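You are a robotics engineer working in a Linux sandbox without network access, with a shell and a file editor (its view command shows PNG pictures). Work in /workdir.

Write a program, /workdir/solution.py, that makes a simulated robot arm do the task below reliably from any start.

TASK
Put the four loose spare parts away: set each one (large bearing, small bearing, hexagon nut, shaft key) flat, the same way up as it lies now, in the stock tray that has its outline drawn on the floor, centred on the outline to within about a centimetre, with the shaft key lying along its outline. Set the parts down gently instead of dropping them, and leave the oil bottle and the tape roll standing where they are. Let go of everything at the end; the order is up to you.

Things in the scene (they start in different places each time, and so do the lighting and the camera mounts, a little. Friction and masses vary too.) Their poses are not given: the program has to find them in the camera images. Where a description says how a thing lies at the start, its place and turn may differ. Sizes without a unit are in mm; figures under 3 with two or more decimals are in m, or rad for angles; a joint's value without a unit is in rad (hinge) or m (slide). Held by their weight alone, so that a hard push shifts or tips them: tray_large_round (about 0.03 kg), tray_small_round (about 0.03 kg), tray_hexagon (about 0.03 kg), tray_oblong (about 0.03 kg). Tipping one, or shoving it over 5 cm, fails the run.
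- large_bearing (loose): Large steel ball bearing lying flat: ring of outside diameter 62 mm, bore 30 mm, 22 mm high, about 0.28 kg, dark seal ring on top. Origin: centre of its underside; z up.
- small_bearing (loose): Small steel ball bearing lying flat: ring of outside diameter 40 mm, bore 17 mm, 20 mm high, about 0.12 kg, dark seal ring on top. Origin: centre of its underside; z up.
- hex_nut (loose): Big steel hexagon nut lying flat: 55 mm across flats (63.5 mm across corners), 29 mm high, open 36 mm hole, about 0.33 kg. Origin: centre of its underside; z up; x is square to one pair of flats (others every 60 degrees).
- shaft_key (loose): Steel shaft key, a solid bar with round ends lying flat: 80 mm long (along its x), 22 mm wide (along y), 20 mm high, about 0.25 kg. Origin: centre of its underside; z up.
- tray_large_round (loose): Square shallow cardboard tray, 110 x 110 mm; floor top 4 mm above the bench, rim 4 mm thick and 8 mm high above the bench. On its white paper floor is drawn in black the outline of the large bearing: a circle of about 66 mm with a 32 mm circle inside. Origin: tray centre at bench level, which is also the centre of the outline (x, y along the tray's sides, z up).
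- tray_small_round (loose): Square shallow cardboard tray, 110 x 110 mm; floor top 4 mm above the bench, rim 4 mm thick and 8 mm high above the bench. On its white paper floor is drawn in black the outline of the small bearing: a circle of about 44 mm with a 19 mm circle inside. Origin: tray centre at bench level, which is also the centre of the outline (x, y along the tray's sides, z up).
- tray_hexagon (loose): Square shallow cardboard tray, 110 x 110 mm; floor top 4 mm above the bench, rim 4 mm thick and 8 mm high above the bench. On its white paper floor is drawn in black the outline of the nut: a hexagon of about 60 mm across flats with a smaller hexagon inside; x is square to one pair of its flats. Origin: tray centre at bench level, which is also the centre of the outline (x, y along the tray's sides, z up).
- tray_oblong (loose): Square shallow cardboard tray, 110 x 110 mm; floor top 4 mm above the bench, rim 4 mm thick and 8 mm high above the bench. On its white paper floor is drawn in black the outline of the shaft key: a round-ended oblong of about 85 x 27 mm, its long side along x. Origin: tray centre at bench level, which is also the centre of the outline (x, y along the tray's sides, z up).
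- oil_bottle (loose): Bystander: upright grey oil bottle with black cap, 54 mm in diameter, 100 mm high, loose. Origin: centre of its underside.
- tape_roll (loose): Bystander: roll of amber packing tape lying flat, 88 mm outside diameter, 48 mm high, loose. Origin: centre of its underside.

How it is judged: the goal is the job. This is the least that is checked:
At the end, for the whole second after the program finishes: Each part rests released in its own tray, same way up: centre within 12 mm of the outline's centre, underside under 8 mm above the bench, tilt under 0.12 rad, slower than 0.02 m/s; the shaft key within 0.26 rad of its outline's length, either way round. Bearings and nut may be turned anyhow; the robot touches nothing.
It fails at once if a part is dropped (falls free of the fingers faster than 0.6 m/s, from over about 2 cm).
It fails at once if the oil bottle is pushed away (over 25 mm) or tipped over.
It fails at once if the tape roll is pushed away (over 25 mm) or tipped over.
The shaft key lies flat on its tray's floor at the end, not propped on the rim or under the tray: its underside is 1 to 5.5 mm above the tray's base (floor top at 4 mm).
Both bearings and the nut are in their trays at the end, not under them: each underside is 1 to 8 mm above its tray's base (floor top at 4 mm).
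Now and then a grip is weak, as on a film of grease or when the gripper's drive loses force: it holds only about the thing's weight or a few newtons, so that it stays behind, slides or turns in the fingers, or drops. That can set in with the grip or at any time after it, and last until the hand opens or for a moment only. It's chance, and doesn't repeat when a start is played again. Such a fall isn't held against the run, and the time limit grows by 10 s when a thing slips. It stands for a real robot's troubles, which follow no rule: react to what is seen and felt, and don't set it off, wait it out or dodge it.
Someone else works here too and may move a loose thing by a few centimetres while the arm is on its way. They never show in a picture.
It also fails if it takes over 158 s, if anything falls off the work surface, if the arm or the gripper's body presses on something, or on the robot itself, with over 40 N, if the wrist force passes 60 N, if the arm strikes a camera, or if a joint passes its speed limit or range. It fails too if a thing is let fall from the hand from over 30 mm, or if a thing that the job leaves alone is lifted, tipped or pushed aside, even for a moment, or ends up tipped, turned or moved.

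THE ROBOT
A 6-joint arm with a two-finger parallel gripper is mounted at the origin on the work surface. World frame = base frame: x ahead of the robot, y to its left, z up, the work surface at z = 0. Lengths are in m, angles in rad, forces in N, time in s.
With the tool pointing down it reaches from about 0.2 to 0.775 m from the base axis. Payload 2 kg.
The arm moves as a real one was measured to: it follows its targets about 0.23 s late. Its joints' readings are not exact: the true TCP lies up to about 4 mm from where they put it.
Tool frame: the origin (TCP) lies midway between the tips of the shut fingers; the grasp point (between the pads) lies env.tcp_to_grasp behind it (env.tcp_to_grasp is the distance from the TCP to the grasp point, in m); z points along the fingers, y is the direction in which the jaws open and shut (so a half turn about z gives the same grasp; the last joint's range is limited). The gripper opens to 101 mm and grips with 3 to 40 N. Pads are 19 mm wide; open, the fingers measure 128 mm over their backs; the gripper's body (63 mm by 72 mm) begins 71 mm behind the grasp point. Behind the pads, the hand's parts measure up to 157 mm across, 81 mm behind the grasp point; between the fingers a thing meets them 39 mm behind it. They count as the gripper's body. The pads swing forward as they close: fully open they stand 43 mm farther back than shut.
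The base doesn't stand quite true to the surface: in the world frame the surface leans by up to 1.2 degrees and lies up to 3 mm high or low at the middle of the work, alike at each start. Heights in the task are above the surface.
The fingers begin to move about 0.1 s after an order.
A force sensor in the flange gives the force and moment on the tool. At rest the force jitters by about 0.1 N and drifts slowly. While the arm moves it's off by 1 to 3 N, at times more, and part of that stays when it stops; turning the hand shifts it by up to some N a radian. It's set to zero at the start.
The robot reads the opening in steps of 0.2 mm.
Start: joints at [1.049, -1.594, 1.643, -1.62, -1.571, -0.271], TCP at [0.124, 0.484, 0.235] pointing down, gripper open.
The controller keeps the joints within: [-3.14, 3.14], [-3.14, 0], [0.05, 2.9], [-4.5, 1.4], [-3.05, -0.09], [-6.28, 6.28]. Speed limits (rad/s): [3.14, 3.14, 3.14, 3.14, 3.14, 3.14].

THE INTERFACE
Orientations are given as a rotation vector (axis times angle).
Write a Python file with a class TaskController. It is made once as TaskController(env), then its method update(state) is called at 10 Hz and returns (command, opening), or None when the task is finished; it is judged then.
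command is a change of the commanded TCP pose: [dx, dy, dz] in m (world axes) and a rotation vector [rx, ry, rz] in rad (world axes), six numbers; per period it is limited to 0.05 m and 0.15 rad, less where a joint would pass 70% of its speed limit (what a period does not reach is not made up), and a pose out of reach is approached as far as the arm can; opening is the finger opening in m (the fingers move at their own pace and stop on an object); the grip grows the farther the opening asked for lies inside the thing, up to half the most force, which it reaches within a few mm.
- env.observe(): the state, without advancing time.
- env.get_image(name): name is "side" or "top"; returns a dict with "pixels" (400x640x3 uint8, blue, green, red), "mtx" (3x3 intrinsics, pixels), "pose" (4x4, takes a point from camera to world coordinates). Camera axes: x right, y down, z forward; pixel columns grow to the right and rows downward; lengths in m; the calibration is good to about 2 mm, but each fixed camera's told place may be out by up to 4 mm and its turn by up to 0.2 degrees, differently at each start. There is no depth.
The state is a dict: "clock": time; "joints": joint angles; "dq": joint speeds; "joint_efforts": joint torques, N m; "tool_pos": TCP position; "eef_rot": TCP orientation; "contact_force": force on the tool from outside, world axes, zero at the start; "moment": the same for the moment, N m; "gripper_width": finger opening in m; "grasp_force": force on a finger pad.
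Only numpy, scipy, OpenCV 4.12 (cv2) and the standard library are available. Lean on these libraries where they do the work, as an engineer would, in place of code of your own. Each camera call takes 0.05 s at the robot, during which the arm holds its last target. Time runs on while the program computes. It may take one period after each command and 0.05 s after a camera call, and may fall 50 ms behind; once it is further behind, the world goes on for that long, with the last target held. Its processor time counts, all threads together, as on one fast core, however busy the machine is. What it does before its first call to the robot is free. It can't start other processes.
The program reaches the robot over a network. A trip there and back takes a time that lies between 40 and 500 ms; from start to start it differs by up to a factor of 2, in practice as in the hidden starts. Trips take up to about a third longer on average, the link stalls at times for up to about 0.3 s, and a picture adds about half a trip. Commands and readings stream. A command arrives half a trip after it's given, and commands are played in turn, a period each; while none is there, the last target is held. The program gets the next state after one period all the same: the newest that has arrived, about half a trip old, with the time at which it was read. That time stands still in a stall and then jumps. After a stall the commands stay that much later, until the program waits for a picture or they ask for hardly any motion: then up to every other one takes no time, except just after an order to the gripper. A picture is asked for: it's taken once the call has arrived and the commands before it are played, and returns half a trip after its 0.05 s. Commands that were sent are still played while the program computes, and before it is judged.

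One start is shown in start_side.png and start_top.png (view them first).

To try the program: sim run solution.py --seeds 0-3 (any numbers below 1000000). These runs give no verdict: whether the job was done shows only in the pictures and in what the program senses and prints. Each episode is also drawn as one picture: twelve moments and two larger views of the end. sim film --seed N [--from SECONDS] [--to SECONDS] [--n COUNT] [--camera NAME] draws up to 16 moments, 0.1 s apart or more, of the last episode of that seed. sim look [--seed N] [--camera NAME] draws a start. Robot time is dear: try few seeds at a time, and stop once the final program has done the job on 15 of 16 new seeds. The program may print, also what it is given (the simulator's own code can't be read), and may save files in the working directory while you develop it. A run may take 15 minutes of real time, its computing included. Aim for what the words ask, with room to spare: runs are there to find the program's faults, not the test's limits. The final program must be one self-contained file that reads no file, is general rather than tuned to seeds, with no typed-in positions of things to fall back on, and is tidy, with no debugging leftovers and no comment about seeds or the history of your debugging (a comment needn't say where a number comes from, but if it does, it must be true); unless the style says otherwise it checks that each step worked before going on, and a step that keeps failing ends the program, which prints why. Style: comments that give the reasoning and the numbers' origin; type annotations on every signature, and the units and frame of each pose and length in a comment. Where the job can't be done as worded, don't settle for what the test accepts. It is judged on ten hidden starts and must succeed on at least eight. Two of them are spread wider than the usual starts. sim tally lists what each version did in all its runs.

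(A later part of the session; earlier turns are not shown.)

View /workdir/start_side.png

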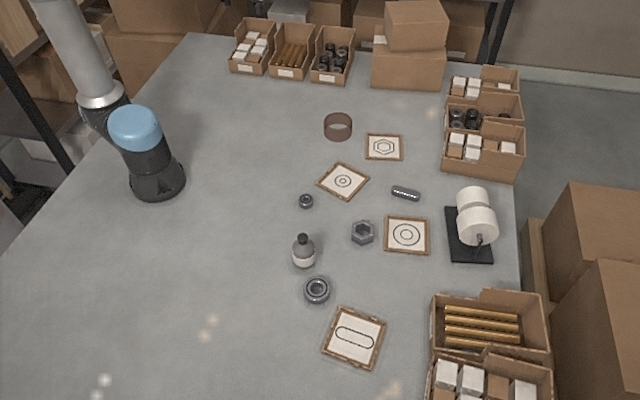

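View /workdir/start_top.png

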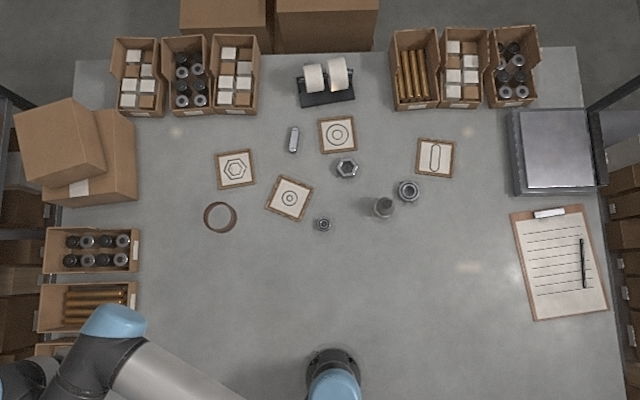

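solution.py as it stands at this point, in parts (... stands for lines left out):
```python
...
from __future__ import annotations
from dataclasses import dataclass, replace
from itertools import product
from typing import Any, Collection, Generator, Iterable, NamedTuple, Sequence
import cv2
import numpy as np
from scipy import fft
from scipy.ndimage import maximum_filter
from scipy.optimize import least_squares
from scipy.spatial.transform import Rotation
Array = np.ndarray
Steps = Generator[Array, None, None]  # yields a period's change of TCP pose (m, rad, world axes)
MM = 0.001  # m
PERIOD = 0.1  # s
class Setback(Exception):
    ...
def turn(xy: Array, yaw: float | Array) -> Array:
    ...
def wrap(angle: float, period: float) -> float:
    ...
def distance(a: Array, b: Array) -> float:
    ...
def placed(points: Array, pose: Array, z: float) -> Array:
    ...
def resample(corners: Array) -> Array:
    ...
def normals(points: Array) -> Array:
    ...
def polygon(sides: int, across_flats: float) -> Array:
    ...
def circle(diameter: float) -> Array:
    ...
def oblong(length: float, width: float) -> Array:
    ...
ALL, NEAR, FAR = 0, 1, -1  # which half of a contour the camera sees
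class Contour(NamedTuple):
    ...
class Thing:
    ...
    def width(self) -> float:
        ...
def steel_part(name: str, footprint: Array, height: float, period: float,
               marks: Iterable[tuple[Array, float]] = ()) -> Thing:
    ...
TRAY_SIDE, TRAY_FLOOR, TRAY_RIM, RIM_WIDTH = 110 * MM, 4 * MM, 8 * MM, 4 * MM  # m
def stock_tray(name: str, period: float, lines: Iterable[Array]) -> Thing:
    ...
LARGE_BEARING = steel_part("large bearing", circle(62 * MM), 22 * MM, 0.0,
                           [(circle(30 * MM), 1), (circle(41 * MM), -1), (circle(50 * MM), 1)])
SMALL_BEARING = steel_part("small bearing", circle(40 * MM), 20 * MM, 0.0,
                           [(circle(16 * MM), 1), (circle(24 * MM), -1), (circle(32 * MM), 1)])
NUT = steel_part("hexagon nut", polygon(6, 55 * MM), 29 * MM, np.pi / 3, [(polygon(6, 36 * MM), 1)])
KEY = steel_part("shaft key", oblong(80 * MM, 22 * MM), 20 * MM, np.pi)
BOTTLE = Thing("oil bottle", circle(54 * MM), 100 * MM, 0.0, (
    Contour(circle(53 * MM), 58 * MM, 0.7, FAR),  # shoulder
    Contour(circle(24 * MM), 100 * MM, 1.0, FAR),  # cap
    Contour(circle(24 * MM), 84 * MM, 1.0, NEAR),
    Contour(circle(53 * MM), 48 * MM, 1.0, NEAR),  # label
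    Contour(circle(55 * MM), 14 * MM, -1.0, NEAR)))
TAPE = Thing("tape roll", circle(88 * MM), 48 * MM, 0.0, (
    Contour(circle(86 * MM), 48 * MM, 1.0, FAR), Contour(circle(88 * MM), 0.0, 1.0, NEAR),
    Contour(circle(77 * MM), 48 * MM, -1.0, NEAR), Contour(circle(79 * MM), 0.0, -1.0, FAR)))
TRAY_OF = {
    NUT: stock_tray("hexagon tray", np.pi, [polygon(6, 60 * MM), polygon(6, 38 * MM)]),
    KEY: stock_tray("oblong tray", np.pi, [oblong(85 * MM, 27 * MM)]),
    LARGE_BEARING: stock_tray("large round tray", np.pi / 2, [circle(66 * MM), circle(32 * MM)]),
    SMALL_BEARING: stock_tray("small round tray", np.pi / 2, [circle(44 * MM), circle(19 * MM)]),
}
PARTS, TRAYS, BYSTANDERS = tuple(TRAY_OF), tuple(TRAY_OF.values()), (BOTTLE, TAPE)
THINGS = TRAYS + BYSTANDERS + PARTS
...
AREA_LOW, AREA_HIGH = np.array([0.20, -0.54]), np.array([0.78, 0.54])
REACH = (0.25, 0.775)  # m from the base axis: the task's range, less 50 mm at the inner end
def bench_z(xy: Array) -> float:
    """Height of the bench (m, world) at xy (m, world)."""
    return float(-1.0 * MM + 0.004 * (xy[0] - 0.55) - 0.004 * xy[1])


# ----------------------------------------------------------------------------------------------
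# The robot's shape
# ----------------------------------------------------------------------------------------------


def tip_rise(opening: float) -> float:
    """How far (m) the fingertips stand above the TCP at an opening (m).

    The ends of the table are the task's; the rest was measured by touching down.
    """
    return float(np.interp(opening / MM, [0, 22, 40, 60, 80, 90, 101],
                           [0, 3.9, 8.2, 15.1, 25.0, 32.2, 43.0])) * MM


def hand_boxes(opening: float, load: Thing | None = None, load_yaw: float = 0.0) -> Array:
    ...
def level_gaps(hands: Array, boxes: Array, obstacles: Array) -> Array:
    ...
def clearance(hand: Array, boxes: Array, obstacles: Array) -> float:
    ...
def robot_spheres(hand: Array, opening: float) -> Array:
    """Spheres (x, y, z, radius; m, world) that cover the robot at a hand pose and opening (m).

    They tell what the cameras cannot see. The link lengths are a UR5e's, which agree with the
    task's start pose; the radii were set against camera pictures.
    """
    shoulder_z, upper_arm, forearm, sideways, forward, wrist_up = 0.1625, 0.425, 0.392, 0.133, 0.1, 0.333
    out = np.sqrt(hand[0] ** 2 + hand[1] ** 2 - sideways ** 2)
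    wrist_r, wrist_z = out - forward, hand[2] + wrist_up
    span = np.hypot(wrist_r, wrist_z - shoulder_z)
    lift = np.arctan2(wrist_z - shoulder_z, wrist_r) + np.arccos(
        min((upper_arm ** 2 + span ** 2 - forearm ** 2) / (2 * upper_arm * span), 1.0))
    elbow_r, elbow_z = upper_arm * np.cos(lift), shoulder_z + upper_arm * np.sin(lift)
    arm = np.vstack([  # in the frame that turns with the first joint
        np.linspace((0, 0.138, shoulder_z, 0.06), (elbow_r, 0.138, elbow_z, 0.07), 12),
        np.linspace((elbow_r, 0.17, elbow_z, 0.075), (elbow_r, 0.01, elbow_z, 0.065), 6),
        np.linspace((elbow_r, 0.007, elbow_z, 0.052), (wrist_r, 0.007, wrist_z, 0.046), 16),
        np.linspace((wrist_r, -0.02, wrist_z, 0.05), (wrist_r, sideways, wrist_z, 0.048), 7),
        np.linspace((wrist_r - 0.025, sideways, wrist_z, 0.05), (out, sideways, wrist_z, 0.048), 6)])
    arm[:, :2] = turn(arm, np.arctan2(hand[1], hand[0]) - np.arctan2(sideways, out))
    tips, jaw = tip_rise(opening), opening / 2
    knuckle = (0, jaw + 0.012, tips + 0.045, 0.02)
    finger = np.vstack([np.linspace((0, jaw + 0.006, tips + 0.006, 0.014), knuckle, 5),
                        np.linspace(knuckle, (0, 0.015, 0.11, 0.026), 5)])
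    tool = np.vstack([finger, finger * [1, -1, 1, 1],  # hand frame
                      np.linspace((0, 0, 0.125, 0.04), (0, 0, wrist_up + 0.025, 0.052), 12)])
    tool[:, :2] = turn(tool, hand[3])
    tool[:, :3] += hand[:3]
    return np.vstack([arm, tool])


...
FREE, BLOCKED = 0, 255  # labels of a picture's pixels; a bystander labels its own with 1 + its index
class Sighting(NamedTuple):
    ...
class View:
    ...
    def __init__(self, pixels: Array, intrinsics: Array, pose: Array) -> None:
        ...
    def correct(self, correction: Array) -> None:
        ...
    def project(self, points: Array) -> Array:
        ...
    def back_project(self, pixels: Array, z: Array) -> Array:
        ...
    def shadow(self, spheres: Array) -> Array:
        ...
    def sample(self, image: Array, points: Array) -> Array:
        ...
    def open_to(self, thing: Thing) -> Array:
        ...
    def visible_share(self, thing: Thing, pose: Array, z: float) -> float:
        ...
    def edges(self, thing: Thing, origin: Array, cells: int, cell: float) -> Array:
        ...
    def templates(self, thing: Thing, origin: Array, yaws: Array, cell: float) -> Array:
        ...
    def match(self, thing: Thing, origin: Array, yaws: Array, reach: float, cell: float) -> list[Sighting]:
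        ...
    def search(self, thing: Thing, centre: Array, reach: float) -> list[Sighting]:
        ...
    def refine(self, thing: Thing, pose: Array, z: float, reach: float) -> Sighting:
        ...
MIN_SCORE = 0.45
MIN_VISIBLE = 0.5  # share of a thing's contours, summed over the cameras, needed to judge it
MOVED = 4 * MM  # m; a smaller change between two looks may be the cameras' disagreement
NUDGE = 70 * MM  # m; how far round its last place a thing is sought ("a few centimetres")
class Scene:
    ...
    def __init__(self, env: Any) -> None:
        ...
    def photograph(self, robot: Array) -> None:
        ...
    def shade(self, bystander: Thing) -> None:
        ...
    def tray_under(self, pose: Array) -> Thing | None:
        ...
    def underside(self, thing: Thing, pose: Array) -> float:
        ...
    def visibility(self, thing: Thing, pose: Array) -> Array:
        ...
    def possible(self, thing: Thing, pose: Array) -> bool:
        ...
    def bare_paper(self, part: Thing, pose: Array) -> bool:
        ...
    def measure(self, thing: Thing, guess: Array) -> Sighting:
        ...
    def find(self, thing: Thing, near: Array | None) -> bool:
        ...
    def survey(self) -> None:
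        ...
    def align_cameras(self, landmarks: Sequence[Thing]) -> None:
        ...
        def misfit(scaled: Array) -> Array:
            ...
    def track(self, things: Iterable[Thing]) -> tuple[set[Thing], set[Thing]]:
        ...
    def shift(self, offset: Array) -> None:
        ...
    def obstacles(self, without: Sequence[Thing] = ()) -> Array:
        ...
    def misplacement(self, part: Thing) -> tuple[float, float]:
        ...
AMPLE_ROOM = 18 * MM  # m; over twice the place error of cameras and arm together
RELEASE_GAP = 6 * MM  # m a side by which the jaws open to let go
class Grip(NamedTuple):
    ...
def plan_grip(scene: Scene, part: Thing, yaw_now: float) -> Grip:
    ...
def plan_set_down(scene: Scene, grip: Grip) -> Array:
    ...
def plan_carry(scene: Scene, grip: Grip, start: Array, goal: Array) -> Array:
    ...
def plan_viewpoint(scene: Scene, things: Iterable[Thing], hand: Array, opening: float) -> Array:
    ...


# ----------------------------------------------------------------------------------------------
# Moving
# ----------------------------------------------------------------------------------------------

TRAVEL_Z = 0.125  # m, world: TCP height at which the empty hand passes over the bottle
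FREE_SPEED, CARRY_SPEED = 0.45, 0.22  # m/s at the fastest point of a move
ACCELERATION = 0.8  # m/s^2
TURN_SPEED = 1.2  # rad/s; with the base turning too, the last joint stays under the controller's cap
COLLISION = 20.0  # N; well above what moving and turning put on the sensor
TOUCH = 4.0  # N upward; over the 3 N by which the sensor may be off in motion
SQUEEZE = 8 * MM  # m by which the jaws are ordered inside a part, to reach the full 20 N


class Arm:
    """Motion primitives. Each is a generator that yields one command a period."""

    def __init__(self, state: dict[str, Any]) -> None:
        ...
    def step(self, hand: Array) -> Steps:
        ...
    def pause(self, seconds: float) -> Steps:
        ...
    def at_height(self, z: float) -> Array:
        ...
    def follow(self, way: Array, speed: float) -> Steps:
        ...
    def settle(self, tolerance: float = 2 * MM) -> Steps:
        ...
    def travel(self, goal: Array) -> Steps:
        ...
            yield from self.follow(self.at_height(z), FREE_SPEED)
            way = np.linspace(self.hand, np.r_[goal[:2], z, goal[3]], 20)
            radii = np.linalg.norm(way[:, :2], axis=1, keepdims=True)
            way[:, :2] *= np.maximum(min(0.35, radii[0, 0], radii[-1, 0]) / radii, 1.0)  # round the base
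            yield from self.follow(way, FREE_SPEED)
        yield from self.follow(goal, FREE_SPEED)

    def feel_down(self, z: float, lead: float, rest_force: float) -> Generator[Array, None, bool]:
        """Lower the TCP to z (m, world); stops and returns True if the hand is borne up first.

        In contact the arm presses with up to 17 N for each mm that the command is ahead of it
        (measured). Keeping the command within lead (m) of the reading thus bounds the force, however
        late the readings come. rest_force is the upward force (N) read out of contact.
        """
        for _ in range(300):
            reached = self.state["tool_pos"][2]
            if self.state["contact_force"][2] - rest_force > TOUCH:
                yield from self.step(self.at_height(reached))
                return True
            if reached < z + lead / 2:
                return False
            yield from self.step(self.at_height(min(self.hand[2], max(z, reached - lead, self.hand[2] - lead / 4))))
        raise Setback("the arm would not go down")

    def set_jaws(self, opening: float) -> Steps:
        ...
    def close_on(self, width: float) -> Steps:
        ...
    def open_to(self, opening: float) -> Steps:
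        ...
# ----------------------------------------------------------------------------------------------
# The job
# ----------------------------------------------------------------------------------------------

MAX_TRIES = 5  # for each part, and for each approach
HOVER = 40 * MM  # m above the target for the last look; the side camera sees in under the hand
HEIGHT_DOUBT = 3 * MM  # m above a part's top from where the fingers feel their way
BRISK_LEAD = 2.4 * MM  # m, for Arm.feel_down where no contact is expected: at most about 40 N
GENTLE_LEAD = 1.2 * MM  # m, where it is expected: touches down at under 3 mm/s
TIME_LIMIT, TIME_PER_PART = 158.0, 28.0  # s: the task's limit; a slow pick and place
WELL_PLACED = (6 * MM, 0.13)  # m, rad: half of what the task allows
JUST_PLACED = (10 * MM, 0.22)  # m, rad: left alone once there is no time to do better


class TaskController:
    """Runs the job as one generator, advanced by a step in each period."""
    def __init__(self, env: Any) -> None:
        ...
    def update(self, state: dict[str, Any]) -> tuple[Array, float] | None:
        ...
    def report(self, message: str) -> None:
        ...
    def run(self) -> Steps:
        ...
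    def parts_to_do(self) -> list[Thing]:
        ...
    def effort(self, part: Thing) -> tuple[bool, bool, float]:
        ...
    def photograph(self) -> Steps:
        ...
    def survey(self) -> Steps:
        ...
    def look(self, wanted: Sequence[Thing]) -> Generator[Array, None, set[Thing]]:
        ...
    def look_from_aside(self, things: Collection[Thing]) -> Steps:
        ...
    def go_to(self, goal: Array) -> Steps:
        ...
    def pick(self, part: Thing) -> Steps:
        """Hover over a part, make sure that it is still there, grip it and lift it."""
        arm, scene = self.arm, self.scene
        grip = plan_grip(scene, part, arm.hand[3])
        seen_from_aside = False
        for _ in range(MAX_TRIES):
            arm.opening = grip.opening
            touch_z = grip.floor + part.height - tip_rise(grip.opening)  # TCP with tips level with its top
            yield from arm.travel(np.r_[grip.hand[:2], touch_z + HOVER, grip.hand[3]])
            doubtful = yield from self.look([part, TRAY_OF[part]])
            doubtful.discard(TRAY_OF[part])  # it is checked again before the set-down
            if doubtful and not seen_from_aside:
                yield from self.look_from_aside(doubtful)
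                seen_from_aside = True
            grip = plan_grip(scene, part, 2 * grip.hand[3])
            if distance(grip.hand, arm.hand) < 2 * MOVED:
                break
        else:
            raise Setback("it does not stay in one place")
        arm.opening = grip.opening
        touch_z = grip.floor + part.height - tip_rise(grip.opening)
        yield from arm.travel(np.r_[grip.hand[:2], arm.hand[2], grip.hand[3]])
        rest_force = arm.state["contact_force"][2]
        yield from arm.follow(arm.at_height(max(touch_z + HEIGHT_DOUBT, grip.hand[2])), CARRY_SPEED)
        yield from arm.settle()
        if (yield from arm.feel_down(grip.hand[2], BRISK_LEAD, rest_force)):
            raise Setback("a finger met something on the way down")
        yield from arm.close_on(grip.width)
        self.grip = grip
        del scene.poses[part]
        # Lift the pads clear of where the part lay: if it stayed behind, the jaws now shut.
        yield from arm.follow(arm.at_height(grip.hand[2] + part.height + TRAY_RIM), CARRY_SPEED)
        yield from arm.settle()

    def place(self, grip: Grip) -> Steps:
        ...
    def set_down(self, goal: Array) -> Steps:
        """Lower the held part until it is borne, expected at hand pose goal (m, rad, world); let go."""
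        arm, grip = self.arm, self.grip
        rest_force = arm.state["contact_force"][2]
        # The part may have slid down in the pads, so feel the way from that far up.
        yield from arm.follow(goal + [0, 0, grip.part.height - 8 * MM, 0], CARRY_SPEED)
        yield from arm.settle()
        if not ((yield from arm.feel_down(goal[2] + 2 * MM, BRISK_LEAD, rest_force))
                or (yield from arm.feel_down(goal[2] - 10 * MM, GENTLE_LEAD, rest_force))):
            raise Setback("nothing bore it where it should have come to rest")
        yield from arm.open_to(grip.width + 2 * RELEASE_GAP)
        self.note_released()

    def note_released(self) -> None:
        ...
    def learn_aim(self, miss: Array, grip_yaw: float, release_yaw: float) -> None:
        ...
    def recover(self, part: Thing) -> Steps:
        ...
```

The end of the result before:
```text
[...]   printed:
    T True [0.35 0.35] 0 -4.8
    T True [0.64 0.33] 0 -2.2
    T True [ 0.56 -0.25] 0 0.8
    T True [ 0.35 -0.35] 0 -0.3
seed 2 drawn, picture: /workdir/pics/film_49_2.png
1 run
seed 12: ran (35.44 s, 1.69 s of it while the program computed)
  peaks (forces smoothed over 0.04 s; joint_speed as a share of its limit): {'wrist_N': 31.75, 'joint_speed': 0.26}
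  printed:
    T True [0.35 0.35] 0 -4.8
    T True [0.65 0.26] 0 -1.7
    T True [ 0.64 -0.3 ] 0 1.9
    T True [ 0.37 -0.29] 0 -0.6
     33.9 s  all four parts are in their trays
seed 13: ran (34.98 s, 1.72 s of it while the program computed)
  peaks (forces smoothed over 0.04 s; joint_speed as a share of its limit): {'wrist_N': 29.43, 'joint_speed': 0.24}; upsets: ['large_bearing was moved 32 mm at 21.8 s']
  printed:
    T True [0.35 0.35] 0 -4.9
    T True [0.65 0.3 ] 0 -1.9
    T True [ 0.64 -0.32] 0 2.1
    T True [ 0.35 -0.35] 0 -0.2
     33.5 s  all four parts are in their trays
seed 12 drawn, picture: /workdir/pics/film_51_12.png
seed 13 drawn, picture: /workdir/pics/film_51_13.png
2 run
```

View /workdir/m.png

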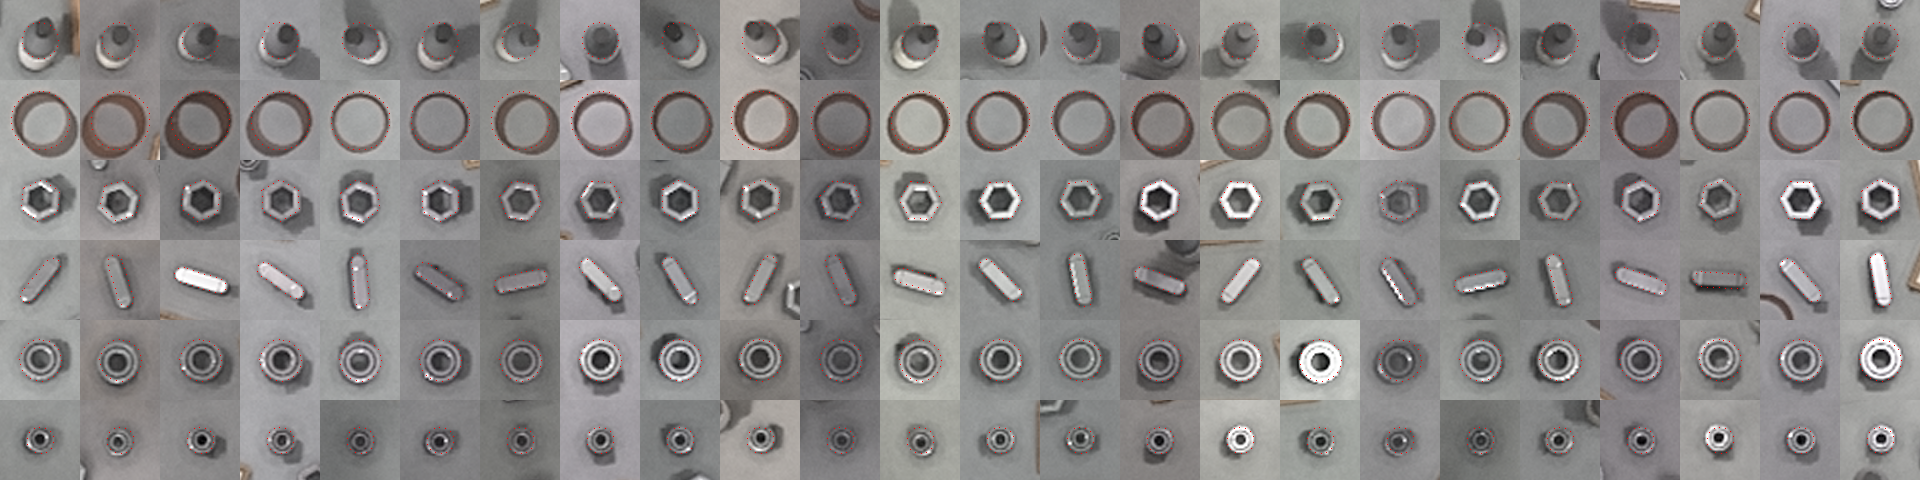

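```bash
cd /workdir; f=$(sim film --seed 2 --from 36 --to 44.3 --n 12 --camera side | grep -o '/workdir.*png'); cp $f m.png
```

View /workdir/m.png

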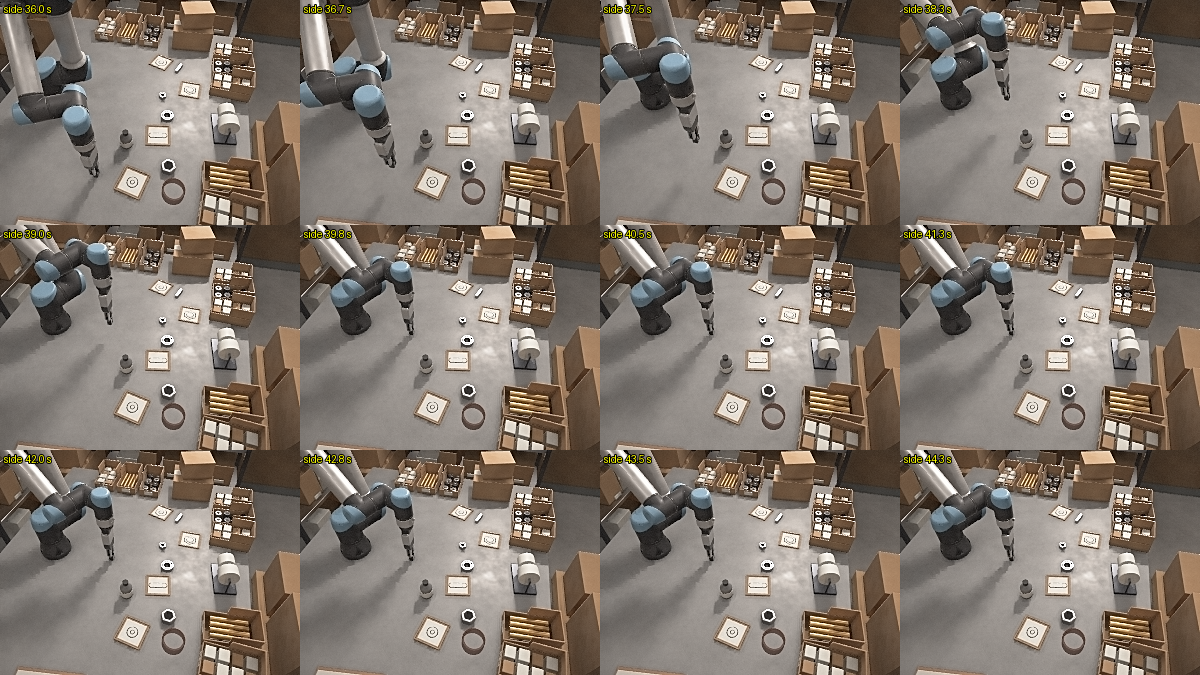

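```bash
cd /workdir; cat > dev/ed.py <<'E'
def edit(*pairs):
    s=open('/workdir/solution.py').read()
    for a,b in pairs:
        assert s.count(a)==1,(s.count(a),a)
        s=s.replace(a,b)
    open('/workdir/solution.py','w').write(s)
E
cd dev; python3 - <<'E'
from ed import edit
edit(('''    """Height of the bench (m, world) at xy (m, world)."""
    return float(-1.0 * MM + 0.004 * (xy[0] - 0.55) - 0.004 * xy[1])''','''    """Height of the bench (m, world) at xy (m, world).

    The base's lean is alike at each start; this plane was fitted to fingertip touches at four
    corners of the work, which repeated to 0.3 mm.
    """
    return float(-5.3 * MM + 0.0086 * xy[0] - 0.0065 * xy[1])'''),
("z: float, lead: float, rest_force","z: float, max_force: float, rest_force"),
('''        In contact the arm presses with up to 17 N for each mm that the command is ahead of it
        (measured). Keeping the command within lead (m) of the reading thus bounds the force, however
        late the readings come. rest_force is the upward force (N) read out of contact.
        """
''','''        In contact the arm presses in proportion to how far the command is ahead of it. Limiting that
        lead keeps the force under about max_force (N) however late the readings come.
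        rest_force is the upward force (N) read out of contact.
        """
        lead = max_force * (self.hand[0] ** 2 + self.hand[1] ** 2 - WRIST_OFFSET ** 2) / ARM_STIFFNESS  # m
'''),
("SQUEEZE = 8","ARM_STIFFNESS = 4700.0  # N m/rad about the shoulder; touches gave 21 N/mm at 0.5 m, 10 N/mm at 0.7 m\nSQUEEZE = 8"),
('''BRISK_LEAD = 2.4 * MM  # m, for Arm.feel_down where no contact is expected: at most about 40 N
GENTLE_LEAD = 1.2 * MM  # m, where it is expected: touches down at under 3 mm/s
''','''BRISK, GENTLE = 40.0, 20.0  # N; force bounds for feeling down where no contact, or contact, is expected
'''),
("\n\ndef tip_rise","\nWRIST_OFFSET = 0.133  # m by which the tool stands beside the plane of the arm\n\n\ndef tip_rise"),
("shoulder_z, upper_arm, forearm, sideways, forward, wrist_up = 0.1625, 0.425, 0.392, 0.133, 0.1, 0.333","shoulder_z, upper_arm, forearm = 0.1625, 0.425, 0.392  # m\n    sideways, forward, wrist_up = WRIST_OFFSET, 0.1, 0.333  # m between the forearm's end and the TCP"),
('''        if (yield from arm.feel_down(grip.hand[2], BRISK_LEAD, rest_force)):
            raise Setback("a finger met something on the way down")
''','''        if (yield from arm.feel_down(max(touch_z - HEIGHT_DOUBT, grip.hand[2]), BRISK, rest_force)):
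            raise Setback("a finger met something on the way down")
        yield from arm.follow(grip.hand, CREEP_SPEED)
        yield from arm.settle()
'''),
("FREE_SPEED, CARRY_SPEED = 0.45, 0.22","FREE_SPEED, CARRY_SPEED, CREEP_SPEED = 0.45, 0.22, 0.03"),
("2 * MM, BRISK_LEAD","2 * MM, BRISK"),("GENTLE_LEAD","GENTLE"))
E
cd ..; cat > dev/log_tail.py <<'E'

import pickle as _pk
_Base=TaskController
class TaskController(_Base):
    def __init__(s,env):
        super().__init__(env); s.L=[]; s.P=[]; s.tag=None
    def update(s,st):
        r=super().update(st)
        s.L.append(dict(st,cmd=s.arm.hand.copy(),w=s.arm.opening))
        if s.tag is None and s.scene.views:
            s.tag='%08d'%int(s.scene.views[0].told_pose[0,3]*1e8); print('TAG',s.tag)
        if r is None or len(s.L)%100==0: _pk.dump((s.L,s.P),open('/workdir/data/r%s.pkl'%s.tag,'wb'))
        return r
    def look(s,wanted):
        before={k.name:v.copy() for k,v in s.scene.poses.items()}
        r=yield from super().look(wanted)
        sc=s.scene
        s.P.append(dict(t=s.arm.state['clock'],before=before,after={k.name:v.copy() for k,v in sc.poses.items()},wanted=[w.name for w in wanted],corr=sc.corrections.copy(),hand=s.arm.hand.copy(),
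            views=[(v.grey.round().astype(np.uint8),v.intrinsics,v.told_pose,v.cover) for v in sc.views]))
        mv=['%s %.0f'%(k.name,distance(v,before[k.name])*1e3) for k,v in sc.poses.items() if distance(v,before[k.name])>.005]
        if r or mv: print('   %.1f look'%s.arm.state['clock'],[w.name for w in wanted][:2],'doubt',[(t.name,sc.visibility(t,sc.poses[t]).round(1).tolist()) for t in r],'moved',mv)
        return r
E
cat > dev/go.sh <<'E'
cd /workdir; cat solution.py dev/log_tail.py $2 > dev/logged.py
sim run dev/logged.py --seeds $1 > run.log; grep -v -E "TAG|printed:" run.log | sed 's/peaks (forces.*limit): //'
awk '/^seed [0-9]+:/{s=$2; sub(":","",s)} /TAG/{system("mv data/r"$2".pkl data/run"s".pkl")}' run.log
E
(cat solution.py; sed 's/\[(.35,.35).*(.3,0)\]/[(.35,-.4)],4/; s/.0014,f/18,f/; s/min(1)>.04/min(1)>.09/' dev/touch_tail.py; echo "SW=[0,.022,.04,.06,.08,.09,.1]") > dev/t1.py; sim run dev/t1.py --seeds 2; time bash dev/go.sh 1-2
```

```text
seed 2: ran (33.38 s, 1.57 s of it while the program computed)
  peaks (forces smoothed over 0.04 s; joint_speed as a share of its limit): {'wrist_N': 17.44, 'joint_speed': 0.37}
  printed:
    T True [ 0.35 -0.4 ] 0 0.1
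    T True [ 0.35 -0.4 ] 0.022 -1.7
    T True [ 0.35 -0.4 ] 0.04 -4.9
    T True [ 0.35 -0.4 ] 0.06 -10.9
    T True [ 0.35 -0.4 ] 0.08 -20.7
    T True [ 0.35 -0.4 ] 0.09 -28.4
    T True [ 0.35 -0.4 ] 0.1 -41.2
     31.8 s  all four parts are in their trays
seed 2 drawn, picture: /workdir/pics/film_52_2.png
1 run
seed 1: stopped at 168.01 s: out of time (168.01 s, 3.42 s of it while the program computed)
  {'wrist_N': 18.22, 'joint_speed': 0.38}
     15.6 s  hexagon nut: no firm grip: the jaws stand at 62 mm with 19 N
     29.4 s  hexagon nut: no firm grip: the jaws stand at 62 mm with 19 N
     40.7 s  large bearing: it slipped out of the fingers
       44.1 look ['large bearing'] doubt [] moved ['large bearing 5']
       57.5 look ['large round tray'] doubt [('large round tray', [0.3, 0.3])] moved []
       63.3 look ['large round tray'] doubt [('large round tray', [0.3, 0.3])] moved []
     69.9 s  large bearing set down 2.0 mm and 0.00 rad off its outline
       82.0 look ['small round tray'] doubt [('small round tray', [0.0, 0.6])] moved []
       87.5 look ['small round tray'] doubt [('small round tray', [0.0, 0.6])] moved []
     97.3 s  small bearing set down 2.0 mm and 0.00 rad off its outline
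    108.1 s  hexagon nut: no firm grip: the jaws stand at 62 mm with 19 N
    121.9 s  hexagon nut: no firm grip: the jaws stand at 62 mm with 19 N
       129.2 look ['shaft key', 'oblong tray'] doubt [('shaft key', [0.0, 0.9])] moved []
       152.1 look ['shaft key', 'oblong tray'] doubt [] moved ['shaft key 56']
    152.1 s  shaft key set down 56.1 mm and 1.53 rad off its outline
    159.5 s  shaft key: a finger met something on the way down
       162.7 look ['shaft key'] doubt [('shaft key', [1.0, 1.0])] moved []
       166.4 look ['shaft key'] doubt [] moved ['shaft key 55']
seed 2: ran (92.52 s, 1.86 s of it while the program computed)
  {'wrist_N': 13.72, 'joint_speed': 0.33}; upsets: ['large_bearing was moved 19 mm at 14.5 s']
       16.8 look ['oblong tray'] doubt [] moved ['large bearing 18']
       24.9 look ['shaft key', 'oblong tray'] doubt [('shaft key', [0.0, 1.0])] moved []
       27.4 look ['shaft key', 'oblong tray'] doubt [] moved ['shaft key 6']
     27.4 s  shaft key set down 5.8 mm and 0.00 rad off its outline
     36.3 s  hexagon nut: the fingertips came down on something
     49.6 s  hexagon nut: no firm grip: the jaws stand at 62 mm with 22 N
     62.5 s  hexagon nut: no firm grip: the jaws stand at 62 mm with 22 N
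     73.9 s  hexagon nut: the fingertips came down on something
     86.8 s  hexagon nut: no firm grip: the jaws stand at 62 mm with 22 N
     90.2 s  giving up: the hexagon nut is not in place after 5 tries
seed 1 drawn, picture: /workdir/pics/film_54_1.png
seed 2 drawn, picture: /workdir/pics/film_54_2.png
2 run

real	2m55.175s
user	0m0.032s
sys	0m0.021s
```

```bash
cd /workdir; cat > dev/show.py <<'E'
import sys; sys.path.insert(0,'/workdir')
from solution import *
import pickle
BY={t.name:t for t in THINGS}
def scene(p,key='before'):
    sc=Scene(None);sc.disagreement=.006;sc.corrections=p['corr'].copy();sc.poses={BY[k]:v.copy() for k,v in p[key].items()}
    for (g,K,T,c),cr in zip(p['views'],p['corr']):
        v=View(np.dstack([g]*3),K,T);v.correct(cr);v.cover=c.copy();sc.views.append(v)
    return sc
def tile(sc,th,p,k,lab=''):
    v=sc.views[k];pose=p['before'][th.name];z=sc.underside(th,pose)
    c=v.project(np.array([[*pose[:2],z+.01]]))[0];S=2.5
    M=np.array([[S,0,100-S*c[0]],[0,S,100-S*c[1]]])
    o=cv2.cvtColor(cv2.warpAffine(v.grey.astype(np.uint8),M,(200,200),flags=cv2.INTER_CUBIC),8)
    cs,_=cv2.findContours(cv2.warpAffine(v.open_to(th),M,(200,200)),cv2.RETR_LIST,1);cv2.drawContours(o,cs,-1,(0,200,0))
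    for q in v.project(placed(th.footprint[::6],p['after'][th.name],z+th.height)):
        q=(M@[*q,1]).round().astype(int)
        if q.min()>=0 and q.max()<200:o[q[1],q[0]]=(0,0,255)
    cv2.putText(o,'%s %.0f s%.2f v%.2f'%(lab,p['t'],v.refine(th,pose,z,.008).score,v.visible_share(th,pose,z)),(2,12),0,.45,(0,255,255))
    return o
def mosaic(T):
    T+=[T[0]*0]*(-len(T)%10);cv2.imwrite('m.png',np.vstack([np.hstack(T[i:i+10]) for i in range(0,len(T),10)]))
if __name__=='__main__':
    T=[]
    for s in sys.argv[1:]:
        s,*r=s.split(':');r=[float(x) for x in r] or [0,999]
        L,P=pickle.load(open(f'data/run{s}.pkl','rb'))
        for p in P:
            if r[0]<=p['t']<=r[1]:
                sc=scene(p);T+=[tile(sc,BY[p['wanted'][0]],p,k,s) for k in (0,1)]
    mosaic(T)
E
python3 dev/show.py 1 2:0:35
cat > dev/tr.py <<'E'
import pickle,sys,numpy as np
np.set_printoptions(suppress=True)
L,P=pickle.load(open(f'data/run{sys.argv[1]}.pkl','rb'))
for l in L[::int(sys.argv[4])]:
    if float(sys.argv[2])<l['clock']<float(sys.argv[3]): print('%.1f'%l['clock'],(l['cmd'][:3]*1e3).round(1),(l['tool_pos'][2]*1e3).round(1),l['contact_force'].round(1),'%.0f %.1f %.0f'%(l['w']*1e3,l['gripper_width']*1e3,l['grasp_force']))
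E
python3 dev/tr.py 2 0 25 2
```

View /workdir/m.png

```text
2.6 [155.1 477.6 235. ] 235.0 [ 0.1  0.  -0. ] 48 100.9 0
2.8 [206.8 466.3 235. ] 235.0 [-0.8  0.3 -0.4] 48 97.6 0
3.0 [276.6 451.1 235. ] 235.0 [-0.6 -0.7 -0.4] 48 78.7 0
3.2 [355.8 433.9 235. ] 235.1 [-1.3 -1.  -0.3] 48 50.2 0
3.4 [435.1 416.6 235. ] 235.2 [-1.6 -0.4  0.4] 48 48.0 0
3.6 [504.8 401.5 235. ] 235.3 [-1.3 -1.8 -0.1] 48 48.0 0
3.8 [556.5 390.2 235. ] 235.7 [-0.7  0.7  1.2] 48 48.0 0
4.0 [584.  384.2 235. ] 236.0 [ 1.6  1.3 -1. ] 48 48.0 0
4.2 [587.6 383.4 231.2] 235.9 [0.2 0.2 0. ] 48 48.0 0
4.4 [587.6 383.4 202.4] 235.5 [-1.1 -0.4 -0.4] 48 48.0 0
4.6 [587.6 383.4 154.1] 234.7 [-0.  -1.   0.5] 48 48.0 0
4.8 [587.6 383.4 101.4] 225.4 [0.2 0.7 0.5] 48 48.0 0
5.0 [587.6 383.4  61.3] 194.0 [-1.1 -0.3 -0.6] 48 48.0 0
5.2 [587.6 383.4  46.3] 151.8 [ 0.3 -0.8 -1.3] 48 48.0 0
5.4 [587.6 383.4  46.3] 100.9 [-0.4  0.9 -0.1] 48 48.0 0
5.6 [587.6 383.4  46.3] 66.0 [-0.2 -0.3  0.3] 48 48.0 0
5.8 [587.6 383.4  46.3] 50.0 [ 0.1 -0.1  0.6] 48 48.0 0
6.9 [587.6 382.4  46.3] 46.3 [ 0.3 -0.3  0.2] 48 48.0 0
7.1 [587.6 381.4  46.3] 46.3 [ 0.2 -0.2  0.2] 48 48.0 0
7.3 [587.6 381.4  33.5] 46.3 [-0.4 -0.4  0.7] 48 48.0 0
7.5 [587.6 381.4  12.8] 46.3 [-0.1  0.1  0.3] 48 48.0 0
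7.7 [587.6 381.4   9.3] 43.6 [0.2 0.1 0.1] 48 48.0 0
7.9 [587.6 381.4   9.3] 29.5 [-1.4 -1.3  0.3] 48 48.0 0
8.1 [587.6 381.4   9.3] 15.4 [-0.4  0.1  1.3] 48 48.0 0
8.3 [587.6 381.4   8.3] 10.4 [-0.2  0.1  0.3] 48 48.0 0
8.5 [587.6 381.4   6.3] 9.5 [ 0.5 -0.4  0.1] 48 48.0 0
8.7 [587.6 381.4   5.2] 9.2 [ 0.2 -0.5 -0.1] 48 48.0 0
8.9 [587.6 381.4   3.9] 8.0 [ 0.7 -0.2  0.1] 48 48.0 0
9.1 [587.6 381.4   3.3] 6.3 [ 0.1 -0.1  0.4] 48 48.0 0
9.3 [587.6 381.4   2.3] 5.1 [ 0.2 -0.4  0.2] 48 48.0 0
9.5 [587.6 381.4  -0.6] 3.9 [ 0.1 -0.5  0.3] 48 48.0 0
9.7 [587.6 381.4  -0.6] 3.4 [-0.1 -0.5  0.6] 48 48.0 0
9.9 [587.6 381.4  -0.6] 1.8 [-0.1 -0.5  0. ] 48 48.0 0
10.1 [587.6 381.4  -0.6] -0.0 [ 0.1 -0.3 -0.2] 37 48.0 0
10.3 [587.6 381.4  -0.6] -0.5 [ 0.1 -0.5 -0.3] 25 48.0 0
10.5 [587.6 381.4  -0.6] -0.6 [-0.  -0.7 -0.3] 14 41.1 0
10.7 [587.6 381.4  -0.6] -0.6 [ 0.5 -0.3 -0.2] 14 29.0 0
10.9 [587.6 381.4  -0.6] -0.4 [-0.2 -0.8  1.9] 14 21.3 19
11.1 [587.6 381.4   9. ] -0.4 [-0.3 -0.7  1.8] 14 21.3 19
11.3 [587.6 381.4  24.7] -0.4 [-0.4 -0.8  1.9] 14 21.3 19
11.5 [587.6 381.4  27.4] 0.5 [-0.2 -0.9 -3.7] 14 21.3 18
11.7 [587.6 381.4  27.4] 10.7 [ 0.  -0.2 -3.2] 14 21.3 18
11.9 [587.6 381.4  27.4] 22.5 [ 0.3 -0.2 -2.6] 14 21.3 18
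12.1 [587.6 381.4  30.3] 26.1 [ 0.4 -0.3 -3.5] 14 21.3 18
12.3 [587.6 381.4  44.6] 26.9 [ 0.3 -0.3 -3.7] 14 21.3 18
12.5 [587.5 380.6  47.6] 27.1 [ 0.4 -0.9 -3.7] 14 21.3 18
12.7 [587.2 374.   47.6] 33.1 [ 0.2 -0.7 -2.6] 14 21.3 18
12.9 [586.5 361.1  47.6] 42.6 [-0.1  0.1 -3.1] 14 21.3 18
13.1 [585.6 342.   47.6] 46.3 [ 0.5  0.2 -2.7] 14 21.3 18
13.3 [584.3 317.5  47.6] 47.1 [ 0.6  1.2 -2.5] 14 21.3 18
13.5 [582.8 288.1  47.6] 47.2 [ 0.3  0.2 -2.7] 14 21.3 18
13.7 [581.1 254.6  47.6] 47.3 [-0.4 -0.9 -3. ] 14 21.3 18
13.9 [579.3 218.   47.6] 47.3 [-0.5  0.6 -2.3] 14 21.3 18
14.1 [577.3 179.3  47.6] 47.3 [ 1.1 -0.4 -2.8] 14 21.3 18
14.3 [575.3 139.5  47.6] 47.4 [ 1.   1.3 -2.8] 14 21.3 18
14.5 [573.3  99.6  47.6] 47.4 [ 0.5 -0.3 -2.8] 14 21.3 18
14.7 [571.3  60.9  47.6] 47.4 [ 0.5  1.  -2.9] 14 21.3 18
14.9 [569.4  24.3  47.6] 47.4 [-1.6 -0.1 -2.4] 14 21.3 18
15.1 [567.7  -9.1  47.6] 47.4 [-2.5  1.1 -2.3] 14 21.3 18
15.3 [566.2 -38.5  47.6] 47.4 [-1.1 -0.1 -1.9] 14 21.3 18
15.5 [565.  -63.1  47.6] 47.4 [-1.5  0.1 -2.9] 14 21.3 18
15.7 [564.  -82.1  47.6] 47.4 [-0.1  0.  -1.8] 14 21.3 18
15.9 [563.4 -95.1  47.6] 47.3 [-0.1  0.5 -2.5] 14 21.3 18
16.1 [ 563.  -101.7   47.6] 47.3 [-1.5  0.3 -2.7] 14 21.3 18
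16.3 [ 563.  -102.5   46.3] 47.3 [-0.2 -0.8 -2.7] 14 21.3 18
16.5 [ 563.  -102.5   46.3] 47.3 [-0.2 -1.1 -3. ] 14 21.3 18
16.7 [ 563.  -102.5   46.3] 47.2 [-1.2 -0.7 -2.6] 14 21.3 18
17.9 [ 563.  -102.5   36.6] 46.1 [-0.6 -0.4 -3. ] 14 21.3 18
18.1 [ 563.  -102.5   21. ] 46.1 [-1.4 -0.5 -3.1] 14 21.3 18
18.2 [ 563.  -102.5   18.3] 44.2 [-0.7 -0.2 -1.5] 14 21.3 18
18.5 [ 563.  -102.5   18.3] 32.9 [-0.7 -0.3 -1.6] 14 21.3 18
18.7 [ 563.  -102.5   18.3] 22.6 [-0.6 -1.3 -2.3] 14 21.3 18
18.9 [ 563.  -102.5   17. ] 19.0 [-0.7 -0.3 -2.2] 14 21.3 18
19.0 [ 563.  -102.5   15.8] 18.4 [-0.9 -0.  -2.5] 14 21.3 18
19.3 [ 563.  -102.5   15.2] 17.8 [-1.2 -0.6 -2.3] 14 21.3 18
19.5 [ 563.  -102.5   14.6] 17.2 [-0.7 -0.5 -2.5] 14 21.3 18
19.7 [ 563.  -102.5   13.7] 16.3 [-0.9 -0.6 -2.4] 14 21.3 18
19.9 [ 563.  -102.5   12.7] 15.4 [-1.2 -0.5 -2.6] 14 21.3 18
20.1 [ 563.  -102.5   11.8] 14.4 [-0.8 -0.7 -2.5] 14 21.3 18
20.3 [ 563.  -102.5   10.9] 13.5 [-1.1 -0.7 -2.8] 14 21.3 18
20.5 [ 563.  -102.5   10. ] 12.6 [-1.1 -0.7 -2.5] 14 21.3 18
20.7 [ 563.  -102.5    9.1] 11.7 [-1.  -0.6 -2.7] 14 21.3 18
20.9 [ 563.  -102.5    8.3] 10.8 [-1.  -1.5 -2.6] 14 21.3 18
21.1 [ 563.  -102.5    8.3] 9.8 [-0.6 -0.2 -2.5] 14 21.3 18
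21.3 [ 563.  -102.5    7.8] 9.0 [-1.2 -0.7 -2.5] 14 21.3 18
21.5 [ 563.  -102.5    7.1] 8.3 [-0.9 -0.7 -2.5] 14 21.3 18
21.7 [ 563.  -102.5    6.7] 8.0 [-1.3 -0.7 -1.8] 14 21.3 18
21.9 [ 563.  -102.5    6.2] 7.6 [-0.7 -1.2 -2.5] 14 21.3 18
22.1 [ 563.  -102.5    5.7] 7.0 [-0.4 -1.4 -2.8] 14 21.3 18
22.3 [ 563.  -102.5    5.2] 6.6 [-0.8 -0.9 -2. ] 14 21.3 18
22.5 [ 563.  -102.5    6.3] 6.3 [-2.2 -0.8  2.1] 14 21.3 19
22.7 [ 563.  -102.5    6.3] 6.2 [-4.7  0.1  8.9] 24 21.3 19
22.9 [ 563.  -102.5    6.3] 6.1 [-5.6  0.4 13.1] 34 21.3 20
23.1 [ 563.  -102.5    6.3] 6.3 [-0.7 -1.1  1.9] 34 21.3 19
23.3 [ 563.  -102.5    6.3] 6.2 [-1.1 -1.   0.5] 34 29.0 0
23.5 [ 563.  -102.5   20.1] 6.3 [-1.3 -1.1  0.6] 34 34.0 0
23.7 [ 563.  -102.5   55.3] 6.3 [-1.5 -1.1  0.7] 34 34.0 0
23.9 [ 563.  -102.5   95.3] 7.5 [-0.6 -1.1  0.4] 34 34.0 0
24.1 [ 563.  -102.5  121.4] 21.9 [-0.8 -1.4 -1.9] 34 34.0 0
24.2 [ 563.  -102.5  125. ] 48.4 [-1.3 -1.3 -0.2] 34 34.0 0
24.5 [ 563.  -102.5  125. ] 89.3 [-0.7 -1.7  1.1] 34 34.0 0
24.7 [ 563.  -102.5  125. ] 114.5 [-1.1 -2.1 -0.3] 34 34.0 0
24.9 [ 562.7 -105.7  125. ] 123.1 [-0.5 -1.   0.4] 34 34.0 0
```

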